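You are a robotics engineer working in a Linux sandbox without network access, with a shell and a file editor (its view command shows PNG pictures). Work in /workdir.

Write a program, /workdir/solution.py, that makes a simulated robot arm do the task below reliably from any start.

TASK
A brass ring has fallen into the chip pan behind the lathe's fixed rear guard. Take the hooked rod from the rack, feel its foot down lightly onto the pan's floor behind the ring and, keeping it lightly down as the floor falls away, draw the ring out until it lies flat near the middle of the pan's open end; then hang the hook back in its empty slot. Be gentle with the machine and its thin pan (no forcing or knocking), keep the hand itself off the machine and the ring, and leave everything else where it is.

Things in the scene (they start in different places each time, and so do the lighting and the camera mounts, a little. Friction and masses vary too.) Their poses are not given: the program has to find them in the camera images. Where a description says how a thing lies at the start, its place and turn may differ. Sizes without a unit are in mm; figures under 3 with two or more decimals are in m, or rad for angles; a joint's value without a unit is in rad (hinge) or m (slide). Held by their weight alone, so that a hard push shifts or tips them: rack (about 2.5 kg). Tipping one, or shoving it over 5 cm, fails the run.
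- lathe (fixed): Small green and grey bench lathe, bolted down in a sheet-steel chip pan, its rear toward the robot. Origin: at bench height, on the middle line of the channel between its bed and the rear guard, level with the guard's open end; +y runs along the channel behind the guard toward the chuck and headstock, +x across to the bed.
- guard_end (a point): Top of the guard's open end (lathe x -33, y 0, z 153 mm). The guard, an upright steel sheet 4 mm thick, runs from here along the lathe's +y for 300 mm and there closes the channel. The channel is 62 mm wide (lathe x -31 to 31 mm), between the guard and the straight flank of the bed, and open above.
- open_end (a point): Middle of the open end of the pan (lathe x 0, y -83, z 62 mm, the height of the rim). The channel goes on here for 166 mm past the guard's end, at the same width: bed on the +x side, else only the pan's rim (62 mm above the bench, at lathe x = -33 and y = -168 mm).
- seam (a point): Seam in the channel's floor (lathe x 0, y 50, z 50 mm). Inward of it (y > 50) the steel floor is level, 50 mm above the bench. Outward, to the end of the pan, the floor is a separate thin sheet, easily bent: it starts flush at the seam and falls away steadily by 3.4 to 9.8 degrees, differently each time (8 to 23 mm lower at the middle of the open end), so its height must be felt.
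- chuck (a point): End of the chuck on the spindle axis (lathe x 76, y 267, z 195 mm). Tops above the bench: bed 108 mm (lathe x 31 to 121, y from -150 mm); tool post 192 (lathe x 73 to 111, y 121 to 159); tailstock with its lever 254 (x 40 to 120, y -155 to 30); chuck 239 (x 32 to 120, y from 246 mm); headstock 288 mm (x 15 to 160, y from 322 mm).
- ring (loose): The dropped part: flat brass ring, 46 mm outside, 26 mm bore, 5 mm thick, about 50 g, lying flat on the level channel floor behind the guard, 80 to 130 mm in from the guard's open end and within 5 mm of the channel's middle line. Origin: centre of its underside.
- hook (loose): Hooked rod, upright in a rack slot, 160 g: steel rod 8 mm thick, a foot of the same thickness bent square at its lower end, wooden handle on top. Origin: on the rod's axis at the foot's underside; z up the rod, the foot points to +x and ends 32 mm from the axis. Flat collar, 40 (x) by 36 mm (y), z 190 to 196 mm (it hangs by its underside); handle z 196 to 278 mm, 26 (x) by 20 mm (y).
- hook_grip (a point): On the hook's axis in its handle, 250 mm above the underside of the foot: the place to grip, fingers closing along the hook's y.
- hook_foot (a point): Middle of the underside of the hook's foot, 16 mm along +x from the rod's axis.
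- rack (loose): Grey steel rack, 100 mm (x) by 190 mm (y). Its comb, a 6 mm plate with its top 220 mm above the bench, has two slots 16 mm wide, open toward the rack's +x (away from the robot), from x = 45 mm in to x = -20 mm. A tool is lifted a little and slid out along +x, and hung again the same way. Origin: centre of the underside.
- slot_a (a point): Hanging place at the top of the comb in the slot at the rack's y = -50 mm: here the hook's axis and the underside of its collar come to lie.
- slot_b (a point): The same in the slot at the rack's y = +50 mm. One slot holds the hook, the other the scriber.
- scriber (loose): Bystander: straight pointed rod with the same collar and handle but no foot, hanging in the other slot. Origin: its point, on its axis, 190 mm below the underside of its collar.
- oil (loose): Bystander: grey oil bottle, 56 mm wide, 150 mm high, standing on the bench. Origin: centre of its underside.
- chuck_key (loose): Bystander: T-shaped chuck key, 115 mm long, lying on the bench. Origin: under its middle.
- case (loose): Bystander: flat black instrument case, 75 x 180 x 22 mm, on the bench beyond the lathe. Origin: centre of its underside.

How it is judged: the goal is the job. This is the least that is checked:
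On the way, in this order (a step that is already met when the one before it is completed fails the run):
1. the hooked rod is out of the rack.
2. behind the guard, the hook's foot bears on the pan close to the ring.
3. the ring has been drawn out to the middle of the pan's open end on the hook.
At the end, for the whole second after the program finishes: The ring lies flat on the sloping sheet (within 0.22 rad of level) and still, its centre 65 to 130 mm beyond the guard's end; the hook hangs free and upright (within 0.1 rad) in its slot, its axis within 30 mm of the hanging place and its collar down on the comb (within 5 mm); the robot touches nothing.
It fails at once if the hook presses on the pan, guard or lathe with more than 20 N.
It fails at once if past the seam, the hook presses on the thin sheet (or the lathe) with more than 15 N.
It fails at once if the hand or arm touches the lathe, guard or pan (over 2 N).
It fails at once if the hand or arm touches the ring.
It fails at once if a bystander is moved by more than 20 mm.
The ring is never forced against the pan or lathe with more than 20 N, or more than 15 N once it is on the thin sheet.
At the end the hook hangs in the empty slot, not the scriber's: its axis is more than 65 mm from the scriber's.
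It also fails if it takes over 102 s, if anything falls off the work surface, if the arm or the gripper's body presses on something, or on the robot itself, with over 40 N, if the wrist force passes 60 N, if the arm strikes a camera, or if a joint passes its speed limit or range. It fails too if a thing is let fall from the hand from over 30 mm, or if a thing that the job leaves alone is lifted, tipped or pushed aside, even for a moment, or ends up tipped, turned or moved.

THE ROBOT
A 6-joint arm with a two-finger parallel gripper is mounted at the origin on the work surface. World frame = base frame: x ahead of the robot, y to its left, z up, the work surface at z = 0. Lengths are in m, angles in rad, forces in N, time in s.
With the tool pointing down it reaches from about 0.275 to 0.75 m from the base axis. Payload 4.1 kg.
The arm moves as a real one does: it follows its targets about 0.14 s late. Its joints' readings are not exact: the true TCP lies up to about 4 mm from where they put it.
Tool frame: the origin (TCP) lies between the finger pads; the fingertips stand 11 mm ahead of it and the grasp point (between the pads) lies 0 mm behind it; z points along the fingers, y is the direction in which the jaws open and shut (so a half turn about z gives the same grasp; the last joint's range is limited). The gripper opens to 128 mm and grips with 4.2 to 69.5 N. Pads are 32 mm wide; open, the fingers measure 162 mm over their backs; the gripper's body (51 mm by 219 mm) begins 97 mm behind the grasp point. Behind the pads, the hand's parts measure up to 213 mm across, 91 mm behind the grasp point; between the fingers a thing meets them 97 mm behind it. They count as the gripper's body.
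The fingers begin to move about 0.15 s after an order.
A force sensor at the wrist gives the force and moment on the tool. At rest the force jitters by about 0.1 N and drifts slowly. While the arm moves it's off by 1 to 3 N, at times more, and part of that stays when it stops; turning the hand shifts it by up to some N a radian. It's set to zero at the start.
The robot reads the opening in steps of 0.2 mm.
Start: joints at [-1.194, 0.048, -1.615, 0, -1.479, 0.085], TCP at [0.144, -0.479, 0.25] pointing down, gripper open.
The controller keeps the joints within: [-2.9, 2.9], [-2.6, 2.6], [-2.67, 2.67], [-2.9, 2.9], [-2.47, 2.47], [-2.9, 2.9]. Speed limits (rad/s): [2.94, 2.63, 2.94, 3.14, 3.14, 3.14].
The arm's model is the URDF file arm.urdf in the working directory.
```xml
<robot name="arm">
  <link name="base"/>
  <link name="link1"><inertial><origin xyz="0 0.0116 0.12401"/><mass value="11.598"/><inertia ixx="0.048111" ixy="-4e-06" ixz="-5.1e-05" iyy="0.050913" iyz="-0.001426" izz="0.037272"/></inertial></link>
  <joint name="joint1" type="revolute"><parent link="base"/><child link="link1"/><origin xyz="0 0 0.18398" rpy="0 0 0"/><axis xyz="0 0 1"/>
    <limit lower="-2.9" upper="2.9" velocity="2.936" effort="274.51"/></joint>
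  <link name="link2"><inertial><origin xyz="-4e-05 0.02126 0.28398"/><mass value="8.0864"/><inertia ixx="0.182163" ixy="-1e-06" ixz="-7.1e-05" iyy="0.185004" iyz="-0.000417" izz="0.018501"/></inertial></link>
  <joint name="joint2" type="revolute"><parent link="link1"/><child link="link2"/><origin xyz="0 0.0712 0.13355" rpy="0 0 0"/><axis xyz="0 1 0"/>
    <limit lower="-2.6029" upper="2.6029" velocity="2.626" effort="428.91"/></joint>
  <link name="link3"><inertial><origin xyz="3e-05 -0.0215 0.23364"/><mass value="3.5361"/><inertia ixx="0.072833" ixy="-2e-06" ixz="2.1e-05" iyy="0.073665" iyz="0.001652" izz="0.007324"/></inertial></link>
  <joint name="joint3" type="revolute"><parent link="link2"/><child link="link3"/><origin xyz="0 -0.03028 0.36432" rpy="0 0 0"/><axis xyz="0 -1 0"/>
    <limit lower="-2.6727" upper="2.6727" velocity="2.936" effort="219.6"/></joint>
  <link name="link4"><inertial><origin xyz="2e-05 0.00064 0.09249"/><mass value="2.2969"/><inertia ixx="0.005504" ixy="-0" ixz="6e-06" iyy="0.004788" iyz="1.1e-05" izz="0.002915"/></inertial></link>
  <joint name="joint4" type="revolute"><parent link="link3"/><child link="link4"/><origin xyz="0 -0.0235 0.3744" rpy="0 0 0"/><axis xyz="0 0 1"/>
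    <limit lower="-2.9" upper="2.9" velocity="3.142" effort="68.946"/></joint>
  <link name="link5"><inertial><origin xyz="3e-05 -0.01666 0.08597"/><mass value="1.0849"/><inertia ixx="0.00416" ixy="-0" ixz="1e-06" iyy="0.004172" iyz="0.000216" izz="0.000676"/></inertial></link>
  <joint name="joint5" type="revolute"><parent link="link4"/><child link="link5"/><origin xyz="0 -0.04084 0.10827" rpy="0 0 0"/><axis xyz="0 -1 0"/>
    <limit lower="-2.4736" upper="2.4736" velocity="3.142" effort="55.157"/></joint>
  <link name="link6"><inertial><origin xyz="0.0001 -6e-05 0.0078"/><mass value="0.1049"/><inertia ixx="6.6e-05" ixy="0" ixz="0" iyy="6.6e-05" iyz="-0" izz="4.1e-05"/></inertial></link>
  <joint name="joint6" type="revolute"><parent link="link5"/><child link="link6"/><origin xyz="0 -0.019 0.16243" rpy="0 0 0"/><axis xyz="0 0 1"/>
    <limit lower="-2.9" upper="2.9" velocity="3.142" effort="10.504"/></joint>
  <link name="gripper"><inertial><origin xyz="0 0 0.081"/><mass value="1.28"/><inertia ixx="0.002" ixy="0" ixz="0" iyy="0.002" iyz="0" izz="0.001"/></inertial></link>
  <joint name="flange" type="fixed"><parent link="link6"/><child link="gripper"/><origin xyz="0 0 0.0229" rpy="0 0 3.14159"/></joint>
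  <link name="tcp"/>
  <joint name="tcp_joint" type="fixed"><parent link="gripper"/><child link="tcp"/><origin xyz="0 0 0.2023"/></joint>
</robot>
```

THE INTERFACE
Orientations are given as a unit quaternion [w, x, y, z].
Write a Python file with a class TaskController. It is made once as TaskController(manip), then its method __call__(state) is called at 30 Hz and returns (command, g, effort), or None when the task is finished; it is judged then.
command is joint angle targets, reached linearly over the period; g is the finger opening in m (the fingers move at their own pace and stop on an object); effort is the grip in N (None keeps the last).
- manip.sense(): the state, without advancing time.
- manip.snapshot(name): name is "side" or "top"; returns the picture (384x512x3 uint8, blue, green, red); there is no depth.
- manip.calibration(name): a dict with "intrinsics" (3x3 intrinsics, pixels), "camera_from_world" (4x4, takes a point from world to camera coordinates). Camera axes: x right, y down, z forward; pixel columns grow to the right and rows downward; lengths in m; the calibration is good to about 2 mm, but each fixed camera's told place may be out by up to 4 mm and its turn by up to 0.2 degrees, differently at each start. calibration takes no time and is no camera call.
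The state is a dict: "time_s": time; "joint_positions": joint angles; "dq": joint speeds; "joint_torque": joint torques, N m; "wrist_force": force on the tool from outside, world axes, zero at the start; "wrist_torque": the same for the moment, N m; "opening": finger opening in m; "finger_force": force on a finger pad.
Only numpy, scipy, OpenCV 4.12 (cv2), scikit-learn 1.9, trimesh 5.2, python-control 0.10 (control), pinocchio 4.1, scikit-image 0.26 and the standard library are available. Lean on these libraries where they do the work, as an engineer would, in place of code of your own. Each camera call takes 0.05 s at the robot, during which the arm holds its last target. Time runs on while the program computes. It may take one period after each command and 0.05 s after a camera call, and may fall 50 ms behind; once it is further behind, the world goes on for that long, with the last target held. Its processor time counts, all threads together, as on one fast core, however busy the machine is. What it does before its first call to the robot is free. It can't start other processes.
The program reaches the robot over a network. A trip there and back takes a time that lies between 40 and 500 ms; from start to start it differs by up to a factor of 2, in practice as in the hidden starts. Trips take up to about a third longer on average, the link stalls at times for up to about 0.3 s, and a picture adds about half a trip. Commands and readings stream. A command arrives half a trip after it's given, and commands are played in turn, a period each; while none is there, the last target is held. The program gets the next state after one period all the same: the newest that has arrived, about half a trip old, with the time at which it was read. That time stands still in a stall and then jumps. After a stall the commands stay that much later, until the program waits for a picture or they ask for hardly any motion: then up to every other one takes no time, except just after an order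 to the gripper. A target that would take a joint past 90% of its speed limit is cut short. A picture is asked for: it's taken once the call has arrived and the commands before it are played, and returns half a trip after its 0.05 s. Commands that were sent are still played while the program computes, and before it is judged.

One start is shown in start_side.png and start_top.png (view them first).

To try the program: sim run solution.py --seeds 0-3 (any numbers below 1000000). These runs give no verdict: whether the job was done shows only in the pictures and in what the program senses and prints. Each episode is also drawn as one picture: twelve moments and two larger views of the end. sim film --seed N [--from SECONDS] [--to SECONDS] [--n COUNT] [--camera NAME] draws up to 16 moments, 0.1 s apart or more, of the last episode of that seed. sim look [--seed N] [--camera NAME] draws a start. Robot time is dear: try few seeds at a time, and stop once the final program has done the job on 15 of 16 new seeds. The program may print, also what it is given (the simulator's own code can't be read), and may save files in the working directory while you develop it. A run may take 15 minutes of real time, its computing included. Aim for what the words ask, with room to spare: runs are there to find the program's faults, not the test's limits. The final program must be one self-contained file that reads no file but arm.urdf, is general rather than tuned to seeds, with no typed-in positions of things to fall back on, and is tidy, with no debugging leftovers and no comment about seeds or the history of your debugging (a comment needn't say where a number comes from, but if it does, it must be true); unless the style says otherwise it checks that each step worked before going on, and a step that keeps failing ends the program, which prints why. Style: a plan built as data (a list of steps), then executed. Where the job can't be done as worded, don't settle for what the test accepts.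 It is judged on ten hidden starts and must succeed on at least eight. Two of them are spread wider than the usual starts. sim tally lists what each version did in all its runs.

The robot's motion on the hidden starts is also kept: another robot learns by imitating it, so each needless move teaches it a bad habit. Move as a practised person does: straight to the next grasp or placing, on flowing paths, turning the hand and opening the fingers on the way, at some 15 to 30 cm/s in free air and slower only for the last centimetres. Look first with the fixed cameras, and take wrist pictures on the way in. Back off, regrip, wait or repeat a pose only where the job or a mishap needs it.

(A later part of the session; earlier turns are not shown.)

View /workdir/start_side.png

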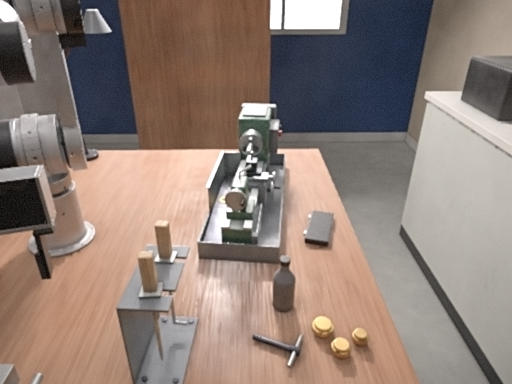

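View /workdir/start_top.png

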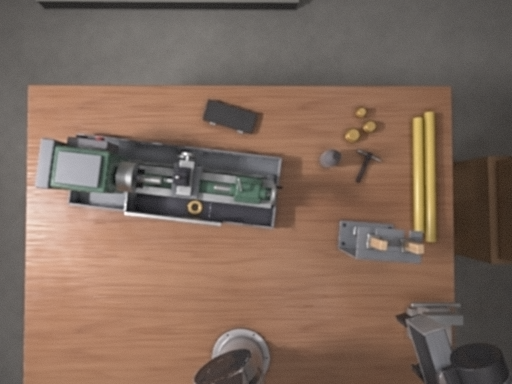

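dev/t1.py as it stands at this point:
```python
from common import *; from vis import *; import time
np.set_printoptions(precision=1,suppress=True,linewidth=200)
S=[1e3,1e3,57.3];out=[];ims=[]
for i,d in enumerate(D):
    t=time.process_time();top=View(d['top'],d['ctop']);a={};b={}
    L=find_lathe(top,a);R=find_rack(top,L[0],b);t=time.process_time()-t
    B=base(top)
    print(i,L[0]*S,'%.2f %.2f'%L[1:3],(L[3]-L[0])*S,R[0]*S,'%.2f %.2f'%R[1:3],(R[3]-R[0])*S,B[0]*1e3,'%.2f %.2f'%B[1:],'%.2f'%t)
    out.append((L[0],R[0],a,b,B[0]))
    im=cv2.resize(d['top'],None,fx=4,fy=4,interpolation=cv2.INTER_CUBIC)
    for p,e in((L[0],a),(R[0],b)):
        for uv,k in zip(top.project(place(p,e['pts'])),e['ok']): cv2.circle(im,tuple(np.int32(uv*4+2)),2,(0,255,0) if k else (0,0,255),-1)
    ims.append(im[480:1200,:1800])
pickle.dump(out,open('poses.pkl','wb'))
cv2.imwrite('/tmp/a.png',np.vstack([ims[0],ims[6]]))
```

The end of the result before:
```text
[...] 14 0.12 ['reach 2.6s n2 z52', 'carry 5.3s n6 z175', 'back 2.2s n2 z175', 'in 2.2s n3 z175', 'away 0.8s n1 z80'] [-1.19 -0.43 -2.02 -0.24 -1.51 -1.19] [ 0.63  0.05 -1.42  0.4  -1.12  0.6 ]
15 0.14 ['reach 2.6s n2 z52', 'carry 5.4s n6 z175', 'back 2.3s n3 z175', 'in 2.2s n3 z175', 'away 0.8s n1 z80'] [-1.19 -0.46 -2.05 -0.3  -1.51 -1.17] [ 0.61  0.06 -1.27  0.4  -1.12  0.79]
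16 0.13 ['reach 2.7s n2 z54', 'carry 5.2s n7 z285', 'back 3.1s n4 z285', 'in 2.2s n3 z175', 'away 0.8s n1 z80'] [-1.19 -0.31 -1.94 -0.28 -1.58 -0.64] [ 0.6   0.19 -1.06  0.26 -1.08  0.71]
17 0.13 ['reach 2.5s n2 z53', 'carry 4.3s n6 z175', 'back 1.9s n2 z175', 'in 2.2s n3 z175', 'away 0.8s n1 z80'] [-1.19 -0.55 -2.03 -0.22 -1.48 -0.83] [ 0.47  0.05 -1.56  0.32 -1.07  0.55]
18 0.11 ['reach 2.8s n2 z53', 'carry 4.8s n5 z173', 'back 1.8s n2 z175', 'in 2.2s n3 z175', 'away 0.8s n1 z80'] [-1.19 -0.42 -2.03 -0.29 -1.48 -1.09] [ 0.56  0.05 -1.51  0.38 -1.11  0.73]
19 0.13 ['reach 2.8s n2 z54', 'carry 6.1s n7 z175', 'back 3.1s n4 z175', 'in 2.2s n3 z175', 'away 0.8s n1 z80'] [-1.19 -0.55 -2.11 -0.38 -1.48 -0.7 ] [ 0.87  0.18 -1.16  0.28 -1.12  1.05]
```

```bash
cd /workdir; cat > dev/plot.py <<'E'
import pickle,glob,sys,cv2,numpy as np
def load(k):
    d=pickle.load(open(sorted(glob.glob('/workdir/dev/logs/*.pkl'))[k],'rb'));L=d['log']
    d.update({n:np.array([l[n] for l in L]) for n in L[0]});return d
def panel(t,ys,title,steps,W=1800,H=260,lim=None):
    im=np.full((H,W,3),255,np.uint8);ys=np.array(ys);lo,hi=lim or (ys.min(),ys.max()+1e-9)
    X=lambda v:((v-t[0])/(t[-1]-t[0])*(W-70)+60).astype(int);Y=lambda v:(H-15-(np.clip(v,lo,hi)-lo)/(hi-lo)*(H-35)).astype(int)
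    st=10**np.floor(np.log10((hi-lo)/2));st*=2 if (hi-lo)/st>10 else 1
    for v in np.arange(np.ceil(lo/st)*st,hi,st): y=int(Y(np.array(v)));cv2.line(im,(60,y),(W,y),(225,)*3);cv2.putText(im,'%.4g'%round(v,6),(2,y+4),0,.45,(0,0,0))
    for v in np.arange(np.ceil(t[0]),t[-1]): x=int(X(np.array(v)));cv2.line(im,(x,20),(x,H-15),(235,)*3);cv2.putText(im,'%d'%v,(x-5,H-2),0,.4,(0,0,0))
    for i in np.where(steps[1:]!=steps[:-1])[0]: x=int(X(t[i+1]));cv2.line(im,(x,20),(x,H-15),(0,0,0));cv2.putText(im,steps[i+1][:12],(x+2,32),0,.4,(0,0,0))
    for y,c in zip(ys,[(0,0,230),(0,160,0),(230,0,0),(0,0,0)]): cv2.polylines(im,[np.stack([X(t),Y(y)],1)],False,c,1,cv2.LINE_AA)
    cv2.putText(im,title,(70,14),0,.5,(0,0,0));return im
if __name__=='__main__':
    d=load(int(sys.argv[1]));t=d['time_s'];m=np.ones(len(t),bool)
    if len(sys.argv)>2: m=(t>float(sys.argv[2]))&(t<float(sys.argv[3]))
    P=lambda ys,ti,**k:panel(t[m],np.array(ys)[:,m],ti,d['step'][m],**k)
    cv2.imwrite('/tmp/a.png',np.vstack([P((d['wrist_force']-d['tare']).T,'F-tare',H=380),P(d['wrist_torque'].T,'M'),P([d['cmd'][:,2]*1e3,d['meas'][:,2]*1e3],'z'),P((d['meas']-d['cmd']).T*1e3,'err',lim=(-4,4)),P([d['opening']*1e3,d['finger_force']],'open/ff',lim=(0,70))]))
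E
sim run dev/try.py --seeds 5; python dev/plot.py -1; ls pics
```

View /tmp/a.png

```text
seed 5: ran (48.69 s, 0.25 s of it while the program computed)
  peaks (forces smoothed over 0.04 s; joint_speed as a share of its limit): {'wrist_N': 10.67, 'joint_speed': 0.32}
seed 5 drawn, picture: /workdir/pics/film_21_5.png
1 run
film_21_5.png
look_1.png
look_2.png
```

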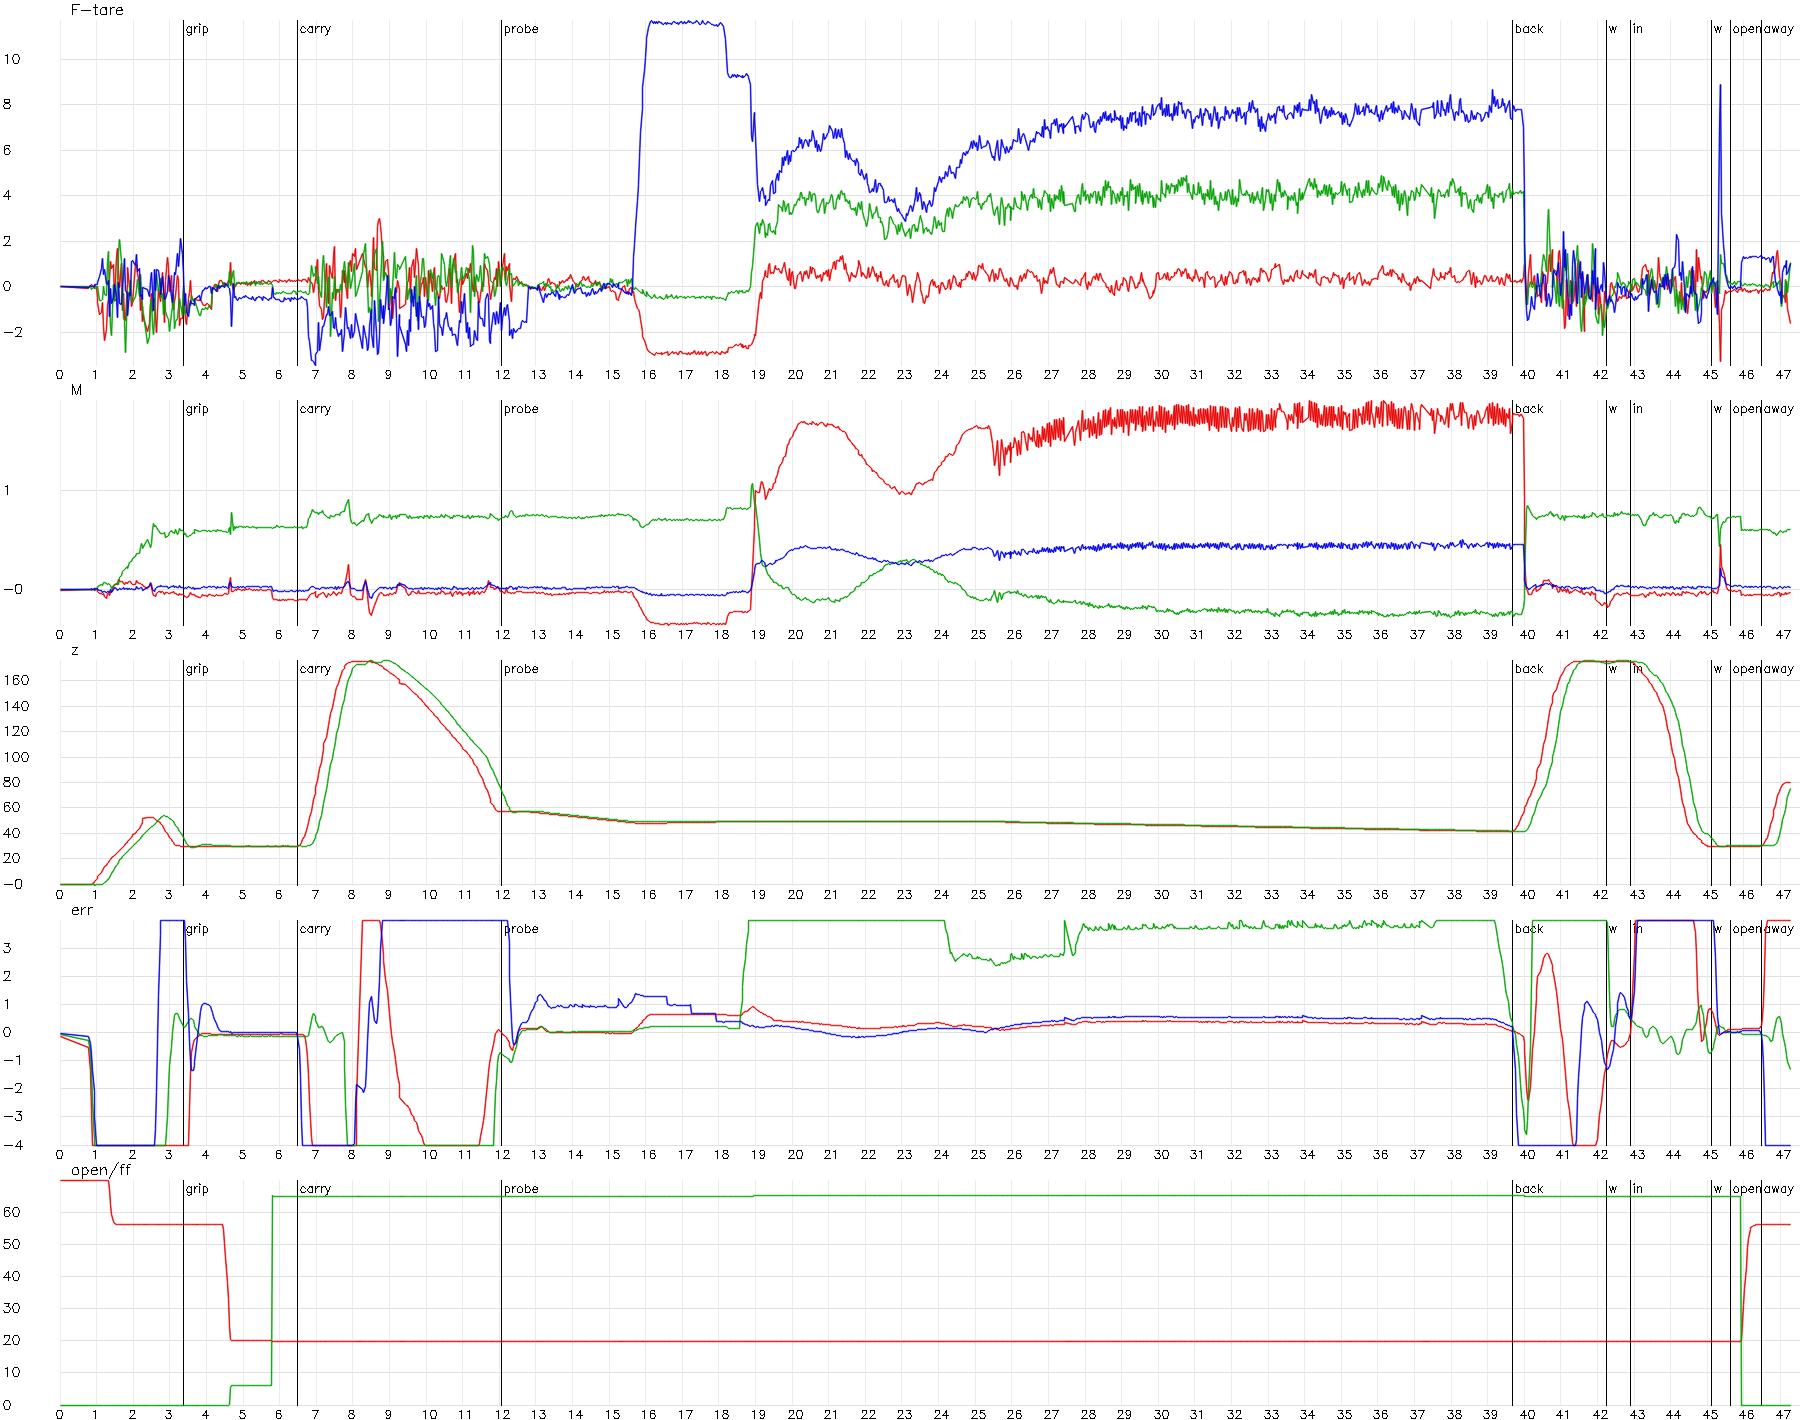

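View /workdir/pics/film_21_5.png

```bash
cd /workdir/dev; python -c "
from plot import *
np.set_printoptions(precision=2,suppress=True,linewidth=200)
d=load(-1);t=d['time_s']
for i in list(np.where((t>4.1)&(t<4.9))[0])+list(np.where((t>15.3)&(t<16.4))[0])+list(np.where((t>16.4)&(t<29))[0][::8]): print('%.2f'%t[i],d['cmd'][i]*1e3,d['meas'][i]*1e3,d['wrist_force'][i]-d['tare'][i],d['wrist_torque'][i],'%.1f'%(d['opening'][i]*1e3))
print(d['scene'])
"
```

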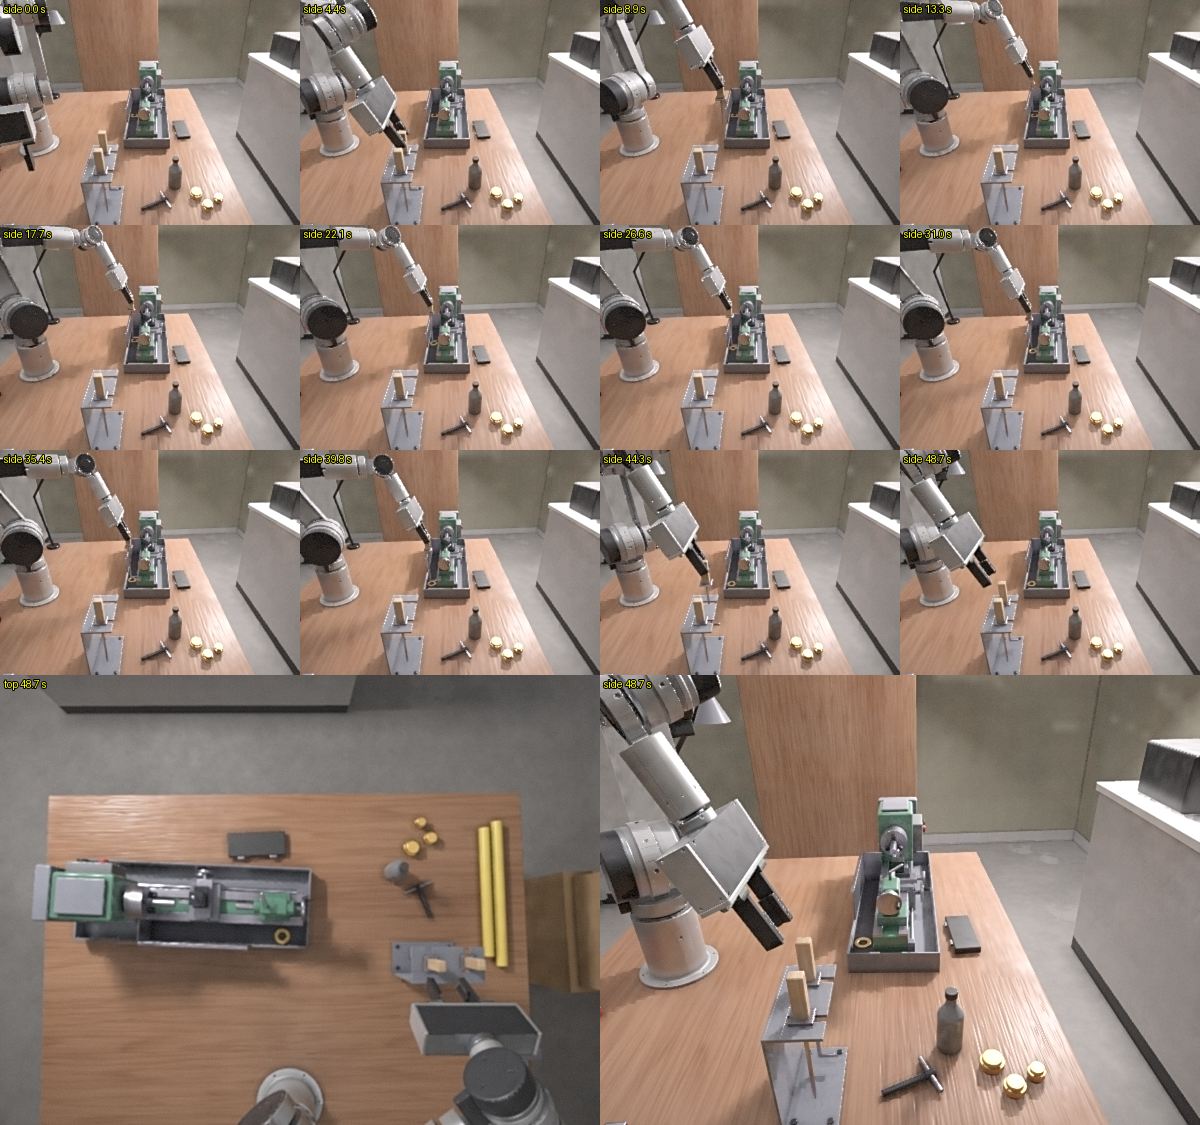

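```text
4.13 [ 426.83 -368.75   30.  ] [ 426.77 -368.87   30.82] [-0.97 -0.73 -0.3 ] [-0.07  0.59  0.02] 56.1
4.17 [ 426.83 -368.75   30.  ] [ 426.77 -368.86   30.7 ] [-0.02 -0.06 -0.03] [-0.06  0.59  0.03] 56.1
4.20 [ 426.83 -368.75   30.  ] [ 426.76 -368.85   30.58] [-0.07 -0.1  -0.08] [-0.07  0.59  0.03] 56.1
4.23 [ 426.83 -368.75   30.  ] [ 426.76 -368.85   30.45] [ 0.1  -0.08 -0.08] [-0.07  0.59  0.03] 56.1
4.27 [ 426.83 -368.75   30.  ] [ 426.75 -368.84   30.33] [ 0.09  0.12 -0.19] [-0.06  0.59  0.01] 56.1
4.30 [ 426.83 -368.75   30.  ] [ 426.75 -368.84   30.22] [-0.2  -0.06 -0.02] [-0.06  0.61  0.03] 56.1
4.33 [ 426.83 -368.75   30.  ] [ 426.74 -368.83   30.15] [0.09 0.1  0.04] [-0.06  0.59  0.02] 56.1
4.37 [ 426.83 -368.75   30.  ] [ 426.74 -368.84   30.08] [ 0.3   0.03 -0.08] [-0.06  0.6   0.02] 56.1
4.40 [ 426.83 -368.75   30.  ] [ 426.74 -368.83   30.04] [0.28 0.02 0.05] [-0.06  0.59  0.02] 56.1
4.43 [ 426.83 -368.75   30.  ] [ 426.74 -368.83   30.02] [0.22 0.05 0.03] [-0.06  0.59  0.03] 56.1
4.47 [ 426.83 -368.75   30.  ] [ 426.76 -368.85   30.02] [0.08 0.21 0.04] [-0.05  0.59  0.03] 54.5
4.50 [ 426.83 -368.75   30.  ] [ 426.76 -368.86   30.03] [ 0.19  0.13 -0.04] [-0.04  0.58  0.02] 50.2
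4.53 [ 426.83 -368.75   30.  ] [ 426.77 -368.86   30.03] [0.12 0.04 0.14] [-0.04  0.58  0.02] 46.0
4.57 [ 426.83 -368.75   30.  ] [ 426.76 -368.87   30.03] [0.17 0.09 0.05] [-0.05  0.58  0.01] 38.0
4.59 [ 426.83 -368.75   30.  ] [ 426.77 -368.87   30.03] [ 0.29  0.06 -0.01] [-0.04  0.58  0.02] 33.1
4.63 [ 426.83 -368.75   30.  ] [ 426.77 -368.85   30.02] [ 0.18  0.7  -0.07] [0.06 0.62 0.07] 24.5
4.66 [ 426.83 -368.75   30.  ] [ 426.77 -368.86   30.03] [ 1.09  0.06 -0.41] [0.13 0.55 0.07] 20.3
4.69 [ 426.83 -368.75   30.  ] [ 426.74 -368.84   29.98] [ 0.23  0.32 -1.72] [-0.02  0.77  0.03] 20.0
4.73 [ 426.83 -368.75   30.  ] [ 426.76 -368.87   30.  ] [-0.13  0.71  0.13] [-0.02  0.6   0.02] 20.0
4.77 [ 426.83 -368.75   30.  ] [ 426.77 -368.87   30.  ] [-0.03  0.14 -0.48] [-0.01  0.64  0.02] 20.0
4.78 [ 426.83 -368.75   30.  ] [ 426.77 -368.87   30.  ] [ 0.08  0.03 -0.42] [-0.    0.62  0.02] 20.0
4.82 [ 426.83 -368.75   30.  ] [ 426.77 -368.88   30.  ] [ 0.11  0.2  -0.57] [-0.01  0.63  0.02] 20.0
4.85 [ 426.83 -368.75   30.  ] [ 426.77 -368.88   30.01] [ 0.14  0.19 -0.58] [0.   0.63 0.03] 20.0
15.37 [500.77 247.3   49.1 ] [500.75 247.34  50.1 ] [-0.01  0.19 -0.12] [-0.03  0.76  0.02] 19.8
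15.43 [500.77 247.3   49.  ] [500.75 247.34  49.9 ] [ 0.04  0.3  -0.22] [-0.02  0.75  0.02] 19.8
15.47 [500.77 247.3   48.9 ] [500.74 247.34  49.81] [-0.27  0.35 -0.27] [-0.02  0.75  0.03] 19.8
15.50 [500.77 247.3   48.8 ] [500.73 247.33  49.73] [-0.27  0.04 -0.21] [-0.03  0.75  0.03] 19.8
15.53 [500.77 247.3   48.7 ] [500.72 247.32  49.68] [-0.26  0.31 -0.34] [-0.03  0.76  0.02] 19.8
15.57 [500.77 247.3   48.6 ] [500.73 247.33  49.62] [-0.07  0.17 -0.24] [-0.03  0.75  0.02] 19.8
15.60 [500.77 247.3   48.5 ] [500.75 247.35  49.58] [-0.04  0.36 -0.38] [-0.03  0.74  0.02] 19.8
15.63 [500.77 247.3   48.4 ] [500.77 247.36  49.52] [-0.23  0.08 -0.01] [-0.04  0.73  0.02] 19.8
15.67 [500.77 247.3   48.3 ] [500.81 247.37  49.5 ] [-0.2  -0.12  1.29] [-0.06  0.7   0.02] 19.8
15.70 [500.77 247.3   48.2 ] [500.86 247.38  49.48] [-0.49 -0.1   1.84] [-0.08  0.72  0.02] 19.8
15.72 [500.77 247.3   48.1 ] [500.9  247.38  49.47] [-0.67 -0.02  2.62] [-0.09  0.71  0.01] 19.8
15.77 [500.77 247.3   48.1 ] [500.95 247.39  49.46] [-0.95 -0.11  3.8 ] [-0.12  0.7   0.  ] 19.8
15.80 [500.77 247.3   48.1 ] [501.   247.41  49.44] [-0.97 -0.14  4.49] [-0.15  0.69 -0.02] 19.8
15.83 [500.77 247.3   48.1 ] [501.04 247.43  49.44] [-1.12 -0.21  5.68] [-0.17  0.67 -0.01] 19.8
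15.87 [500.77 247.3   48.1 ] [501.09 247.43  49.43] [-1.41 -0.26  6.77] [-0.18  0.64 -0.02] 19.8
15.90 [500.77 247.3   48.1 ] [501.14 247.45  49.41] [-1.95 -0.3   7.82] [-0.22  0.63 -0.03] 19.8
15.93 [500.77 247.3   48.1 ] [501.18 247.46  49.41] [-2.18 -0.13  8.74] [-0.23  0.63 -0.03] 19.8
15.97 [500.77 247.3   48.1 ] [501.25 247.47  49.4 ] [-2.36 -0.34  9.51] [-0.26  0.64 -0.03] 19.8
15.99 [500.77 247.3   48.1 ] [501.28 247.47  49.39] [-2.47 -0.36 10.08] [-0.27  0.65 -0.04] 19.8
16.02 [500.77 247.3   48.1 ] [501.33 247.48  49.39] [-2.6  -0.42 10.76] [-0.3   0.66 -0.04] 19.8
16.03 [500.77 247.3   48.1 ] [501.34 247.49  49.39] [-2.66 -0.21 10.91] [-0.3   0.65 -0.03] 19.8
16.07 [500.77 247.3   48.1 ] [501.38 247.49  49.38] [-2.84 -0.37 11.38] [-0.31  0.66 -0.05] 19.8
16.13 [500.77 247.3   48.1 ] [501.41 247.5   49.37] [-2.86 -0.41 11.67] [-0.33  0.69 -0.04] 19.8
16.17 [500.77 247.3   48.1 ] [501.41 247.5   49.38] [-2.94 -0.49 11.7 ] [-0.34  0.7  -0.06] 19.8
16.20 [500.77 247.3   48.1 ] [501.41 247.51  49.37] [-2.96 -0.4  11.57] [-0.33  0.7  -0.05] 19.8
16.23 [500.77 247.3   48.1 ] [501.42 247.51  49.38] [-3.   -0.35 11.65] [-0.34  0.7  -0.05] 19.8
16.27 [500.77 247.3   48.1 ] [501.42 247.51  49.38] [-2.9  -0.47 11.58] [-0.35  0.71 -0.06] 19.8
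16.30 [500.77 247.3   48.1 ] [501.42 247.5   49.38] [-2.87 -0.46 11.66] [-0.35  0.7  -0.05] 19.8
16.32 [500.77 247.3   48.1 ] [501.42 247.5   49.38] [-2.92 -0.52 11.56] [-0.35  0.7  -0.06] 19.8
16.36 [500.77 247.3   48.1 ] [501.42 247.5   49.38] [-2.94 -0.45 11.63] [-0.35  0.71 -0.06] 19.8
16.39 [500.77 247.3   48.1 ] [501.42 247.51  49.38] [-2.92 -0.41 11.6 ] [-0.36  0.71 -0.06] 19.8
16.43 [500.77 247.3   48.1 ] [501.42 247.51  49.37] [-2.88 -0.51 11.59] [-0.35  0.71 -0.05] 19.8
16.69 [500.77 247.3   48.4 ] [501.42 247.51  49.37] [-2.88 -0.34 11.53] [-0.35  0.7  -0.05] 19.8
16.97 [500.77 247.3   48.4 ] [501.42 247.51  49.38] [-2.85 -0.42 11.63] [-0.35  0.7  -0.06] 19.8
17.23 [500.77 247.3   48.4 ] [501.42 247.51  49.38] [-2.95 -0.47 11.65] [-0.35  0.71 -0.05] 19.8
17.48 [500.77 247.3   48.7 ] [501.42 247.51  49.37] [-2.92 -0.5  11.53] [-0.35  0.71 -0.06] 19.8
17.77 [500.77 247.3   48.7 ] [501.42 247.51  49.38] [-2.88 -0.42 11.56] [-0.35  0.71 -0.05] 19.8
18.03 [500.77 247.3   49.  ] [501.42 247.51  49.38] [-2.95 -0.48 11.62] [-0.34  0.7  -0.06] 19.8
18.30 [500.77 247.3   49.  ] [501.36 247.45  49.4 ] [-2.65 -0.29  9.18] [-0.23  0.83 -0.03] 19.8
18.57 [500.77 247.3   49.  ] [501.36 247.45  49.4 ] [-2.53 -0.17  9.3 ] [-0.22  0.82 -0.02] 19.8
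18.82 [500.54 243.31  49.17] [501.36 247.44  49.4 ] [-2.57 -0.19  9.18] [-0.22  0.81 -0.02] 19.8
19.10 [500.32 239.31  49.23] [501.06 245.    49.42] [-0.44  2.33  3.73] [0.98 0.5  0.26] 19.8
19.35 [500.09 235.32  49.19] [500.67 240.37  49.4 ] [0.89 2.76 3.84] [1.   0.14 0.25] 19.8
19.63 [499.87 231.33  49.17] [500.29 236.    49.4 ] [0.82 3.6  4.68] [1.21 0.04 0.3 ] 19.8
19.89 [499.64 227.33  49.18] [500.04 232.19  49.39] [0.28 3.65 5.37] [1.46 0.02 0.38] 19.8
20.17 [499.41 223.34  49.22] [499.79 228.04  49.37] [0.57 3.87 6.14] [ 1.68 -0.09  0.42] 19.8
20.43 [499.19 219.34  49.28] [499.54 224.    49.37] [0.35 3.83 6.17] [ 1.66 -0.11  0.42] 19.8
20.69 [498.96 215.35  49.33] [499.28 220.08  49.37] [0.49 3.27 5.95] [ 1.66 -0.1   0.42] 19.8
20.97 [498.74 211.36  49.39] [499.01 215.9   49.37] [0.48 3.66 6.72] [ 1.68 -0.1   0.43] 19.8
21.23 [498.51 207.36  49.46] [498.76 211.98  49.36] [1.16 3.79 6.51] [ 1.64 -0.12  0.4 ] 19.8
21.48 [498.28 203.37  49.52] [498.5  208.06  49.37] [0.69 3.83 6.01] [ 1.57 -0.08  0.38] 19.8
21.77 [498.06 199.38  49.54] [498.22 203.77  49.37] [0.53 3.15 5.62] [1.42 0.02 0.37] 19.8
22.03 [497.83 195.38  49.54] [497.98 199.76  49.39] [0.38 2.65 4.98] [1.26 0.09 0.32] 19.8
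22.30 [497.61 191.39  49.51] [497.75 195.77  49.39] [0.59 3.51 4.15] [1.18 0.17 0.3 ] 19.8
22.57 [497.38 187.4   49.48] [497.55 191.8   49.39] [0.3  2.15 3.69] [1.06 0.25 0.28] 19.8
22.82 [497.16 183.4   49.44] [497.36 188.07  49.4 ] [0.2  2.71 3.62] [1.02 0.27 0.27] 19.8
23.10 [496.93 179.41  49.36] [497.15 183.87  49.4 ] [0.46 2.22 2.87] [0.96 0.29 0.26] 19.8
23.36 [496.7  175.42  49.3 ] [496.99 180.3   49.39] [0.18 2.44 3.97] [1.05 0.29 0.28] 19.8
23.62 [496.48 171.42  49.26] [496.79 176.34  49.38] [-0.72  2.53  3.66] [1.08 0.24 0.29] 19.8
23.90 [496.25 167.43  49.21] [496.58 172.26  49.36] [0.22 3.08 4.38] [1.18 0.17 0.3 ] 19.8
24.15 [496.08 164.37  49.19] [496.4  168.55  49.35] [-0.01  2.43  4.76] [1.31 0.13 0.35] 19.8
24.42 [495.96 162.24  49.19] [496.16 164.91  49.35] [0.49 3.31 5.01] [1.37 0.07 0.36] 19.8
24.69 [495.84 160.11  49.21] [496.11 162.92  49.32] [0.32 3.98 5.91] [ 1.58 -0.    0.42] 19.8
24.97 [495.72 157.98  49.25] [495.93 160.61  49.31] [0.63 3.93 6.43] [ 1.64 -0.09  0.42] 19.8
25.23 [495.6  155.85  49.3 ] [495.8  158.45  49.32] [0.76 3.61 6.15] [ 1.63 -0.11  0.4 ] 19.8
25.50 [495.48 153.72  49.16] [495.63 156.19  49.28] [0.57 3.28 5.73] [ 1.39 -0.06  0.37] 19.8
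25.77 [495.36 151.59  48.95] [495.45 154.04  49.13] [0.4  3.46 6.11] [ 1.38 -0.04  0.36] 19.8
26.00 [495.23 149.46  48.75] [495.37 152.25  49.02] [0.35 3.5  6.03] [ 1.43 -0.03  0.37] 19.8
26.27 [495.11 147.33  48.56] [495.3  150.13  48.88] [0.22 4.21 6.55] [ 1.59 -0.05  0.4 ] 19.8
26.56 [494.99 145.2   48.38] [495.2  147.9   48.72] [0.65 3.86 6.4 ] [ 1.49 -0.08  0.37] 19.8
26.83 [494.87 143.07  48.2 ] [495.11 145.73  48.57] [-0.02  3.92  7.03] [ 1.64 -0.09  0.42] 19.8
27.09 [494.75 140.94  48.03] [495.02 143.7   48.44] [0.61 3.87 7.16] [ 1.65 -0.13  0.4 ] 19.8
27.36 [494.63 138.81  47.87] [494.92 141.6   48.29] [0.23 4.45 7.17] [ 1.71 -0.14  0.43] 19.8
27.45 [494.51 136.68  47.7 ] [494.88 140.87  48.24] [0.43 3.59 7.02] [ 1.49 -0.12  0.38] 19.8
27.90 [494.39 134.55  47.54] [494.75 138.18  48.06] [0.37 4.26 7.4 ] [ 1.69 -0.15  0.44] 19.8
28.16 [494.27 132.42  47.39] [494.64 136.11  47.92] [0.05 4.1  6.99] [ 1.7  -0.16  0.43] 19.8
28.42 [494.15 130.29  47.23] [494.52 134.06  47.78] [0.57 3.95 7.49] [ 1.72 -0.18  0.43] 19.8
28.70 [494.03 128.16  47.09] [494.41 131.82  47.63] [-0.25  4.42  7.63] [ 1.84 -0.18  0.46] 19.8
28.97 [493.91 126.03  46.94] [494.3  129.7   47.49] [0.06 4.2  7.54] [ 1.82 -0.18  0.47] 19.8
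{'lathe': {'x': np.float64(0.5072262326945622), 'y': np.float64(0.10470779846505933), 'yaw': np.float64(-0.05651564893533609)}, 'rack': {'x': np.float64(0.4244675226143668), 'y': np.float64(-0.4187259514640871), 'yaw': np.float64(-0.012482913287922368)}, 'hook': array([0.  , 0.05]), 'hook_turn': np.float64(-0.12217304763960307), 'ring': array([-0. ,  0.1]), 'top_offset': array([-0.,  0.,  0.])}
```

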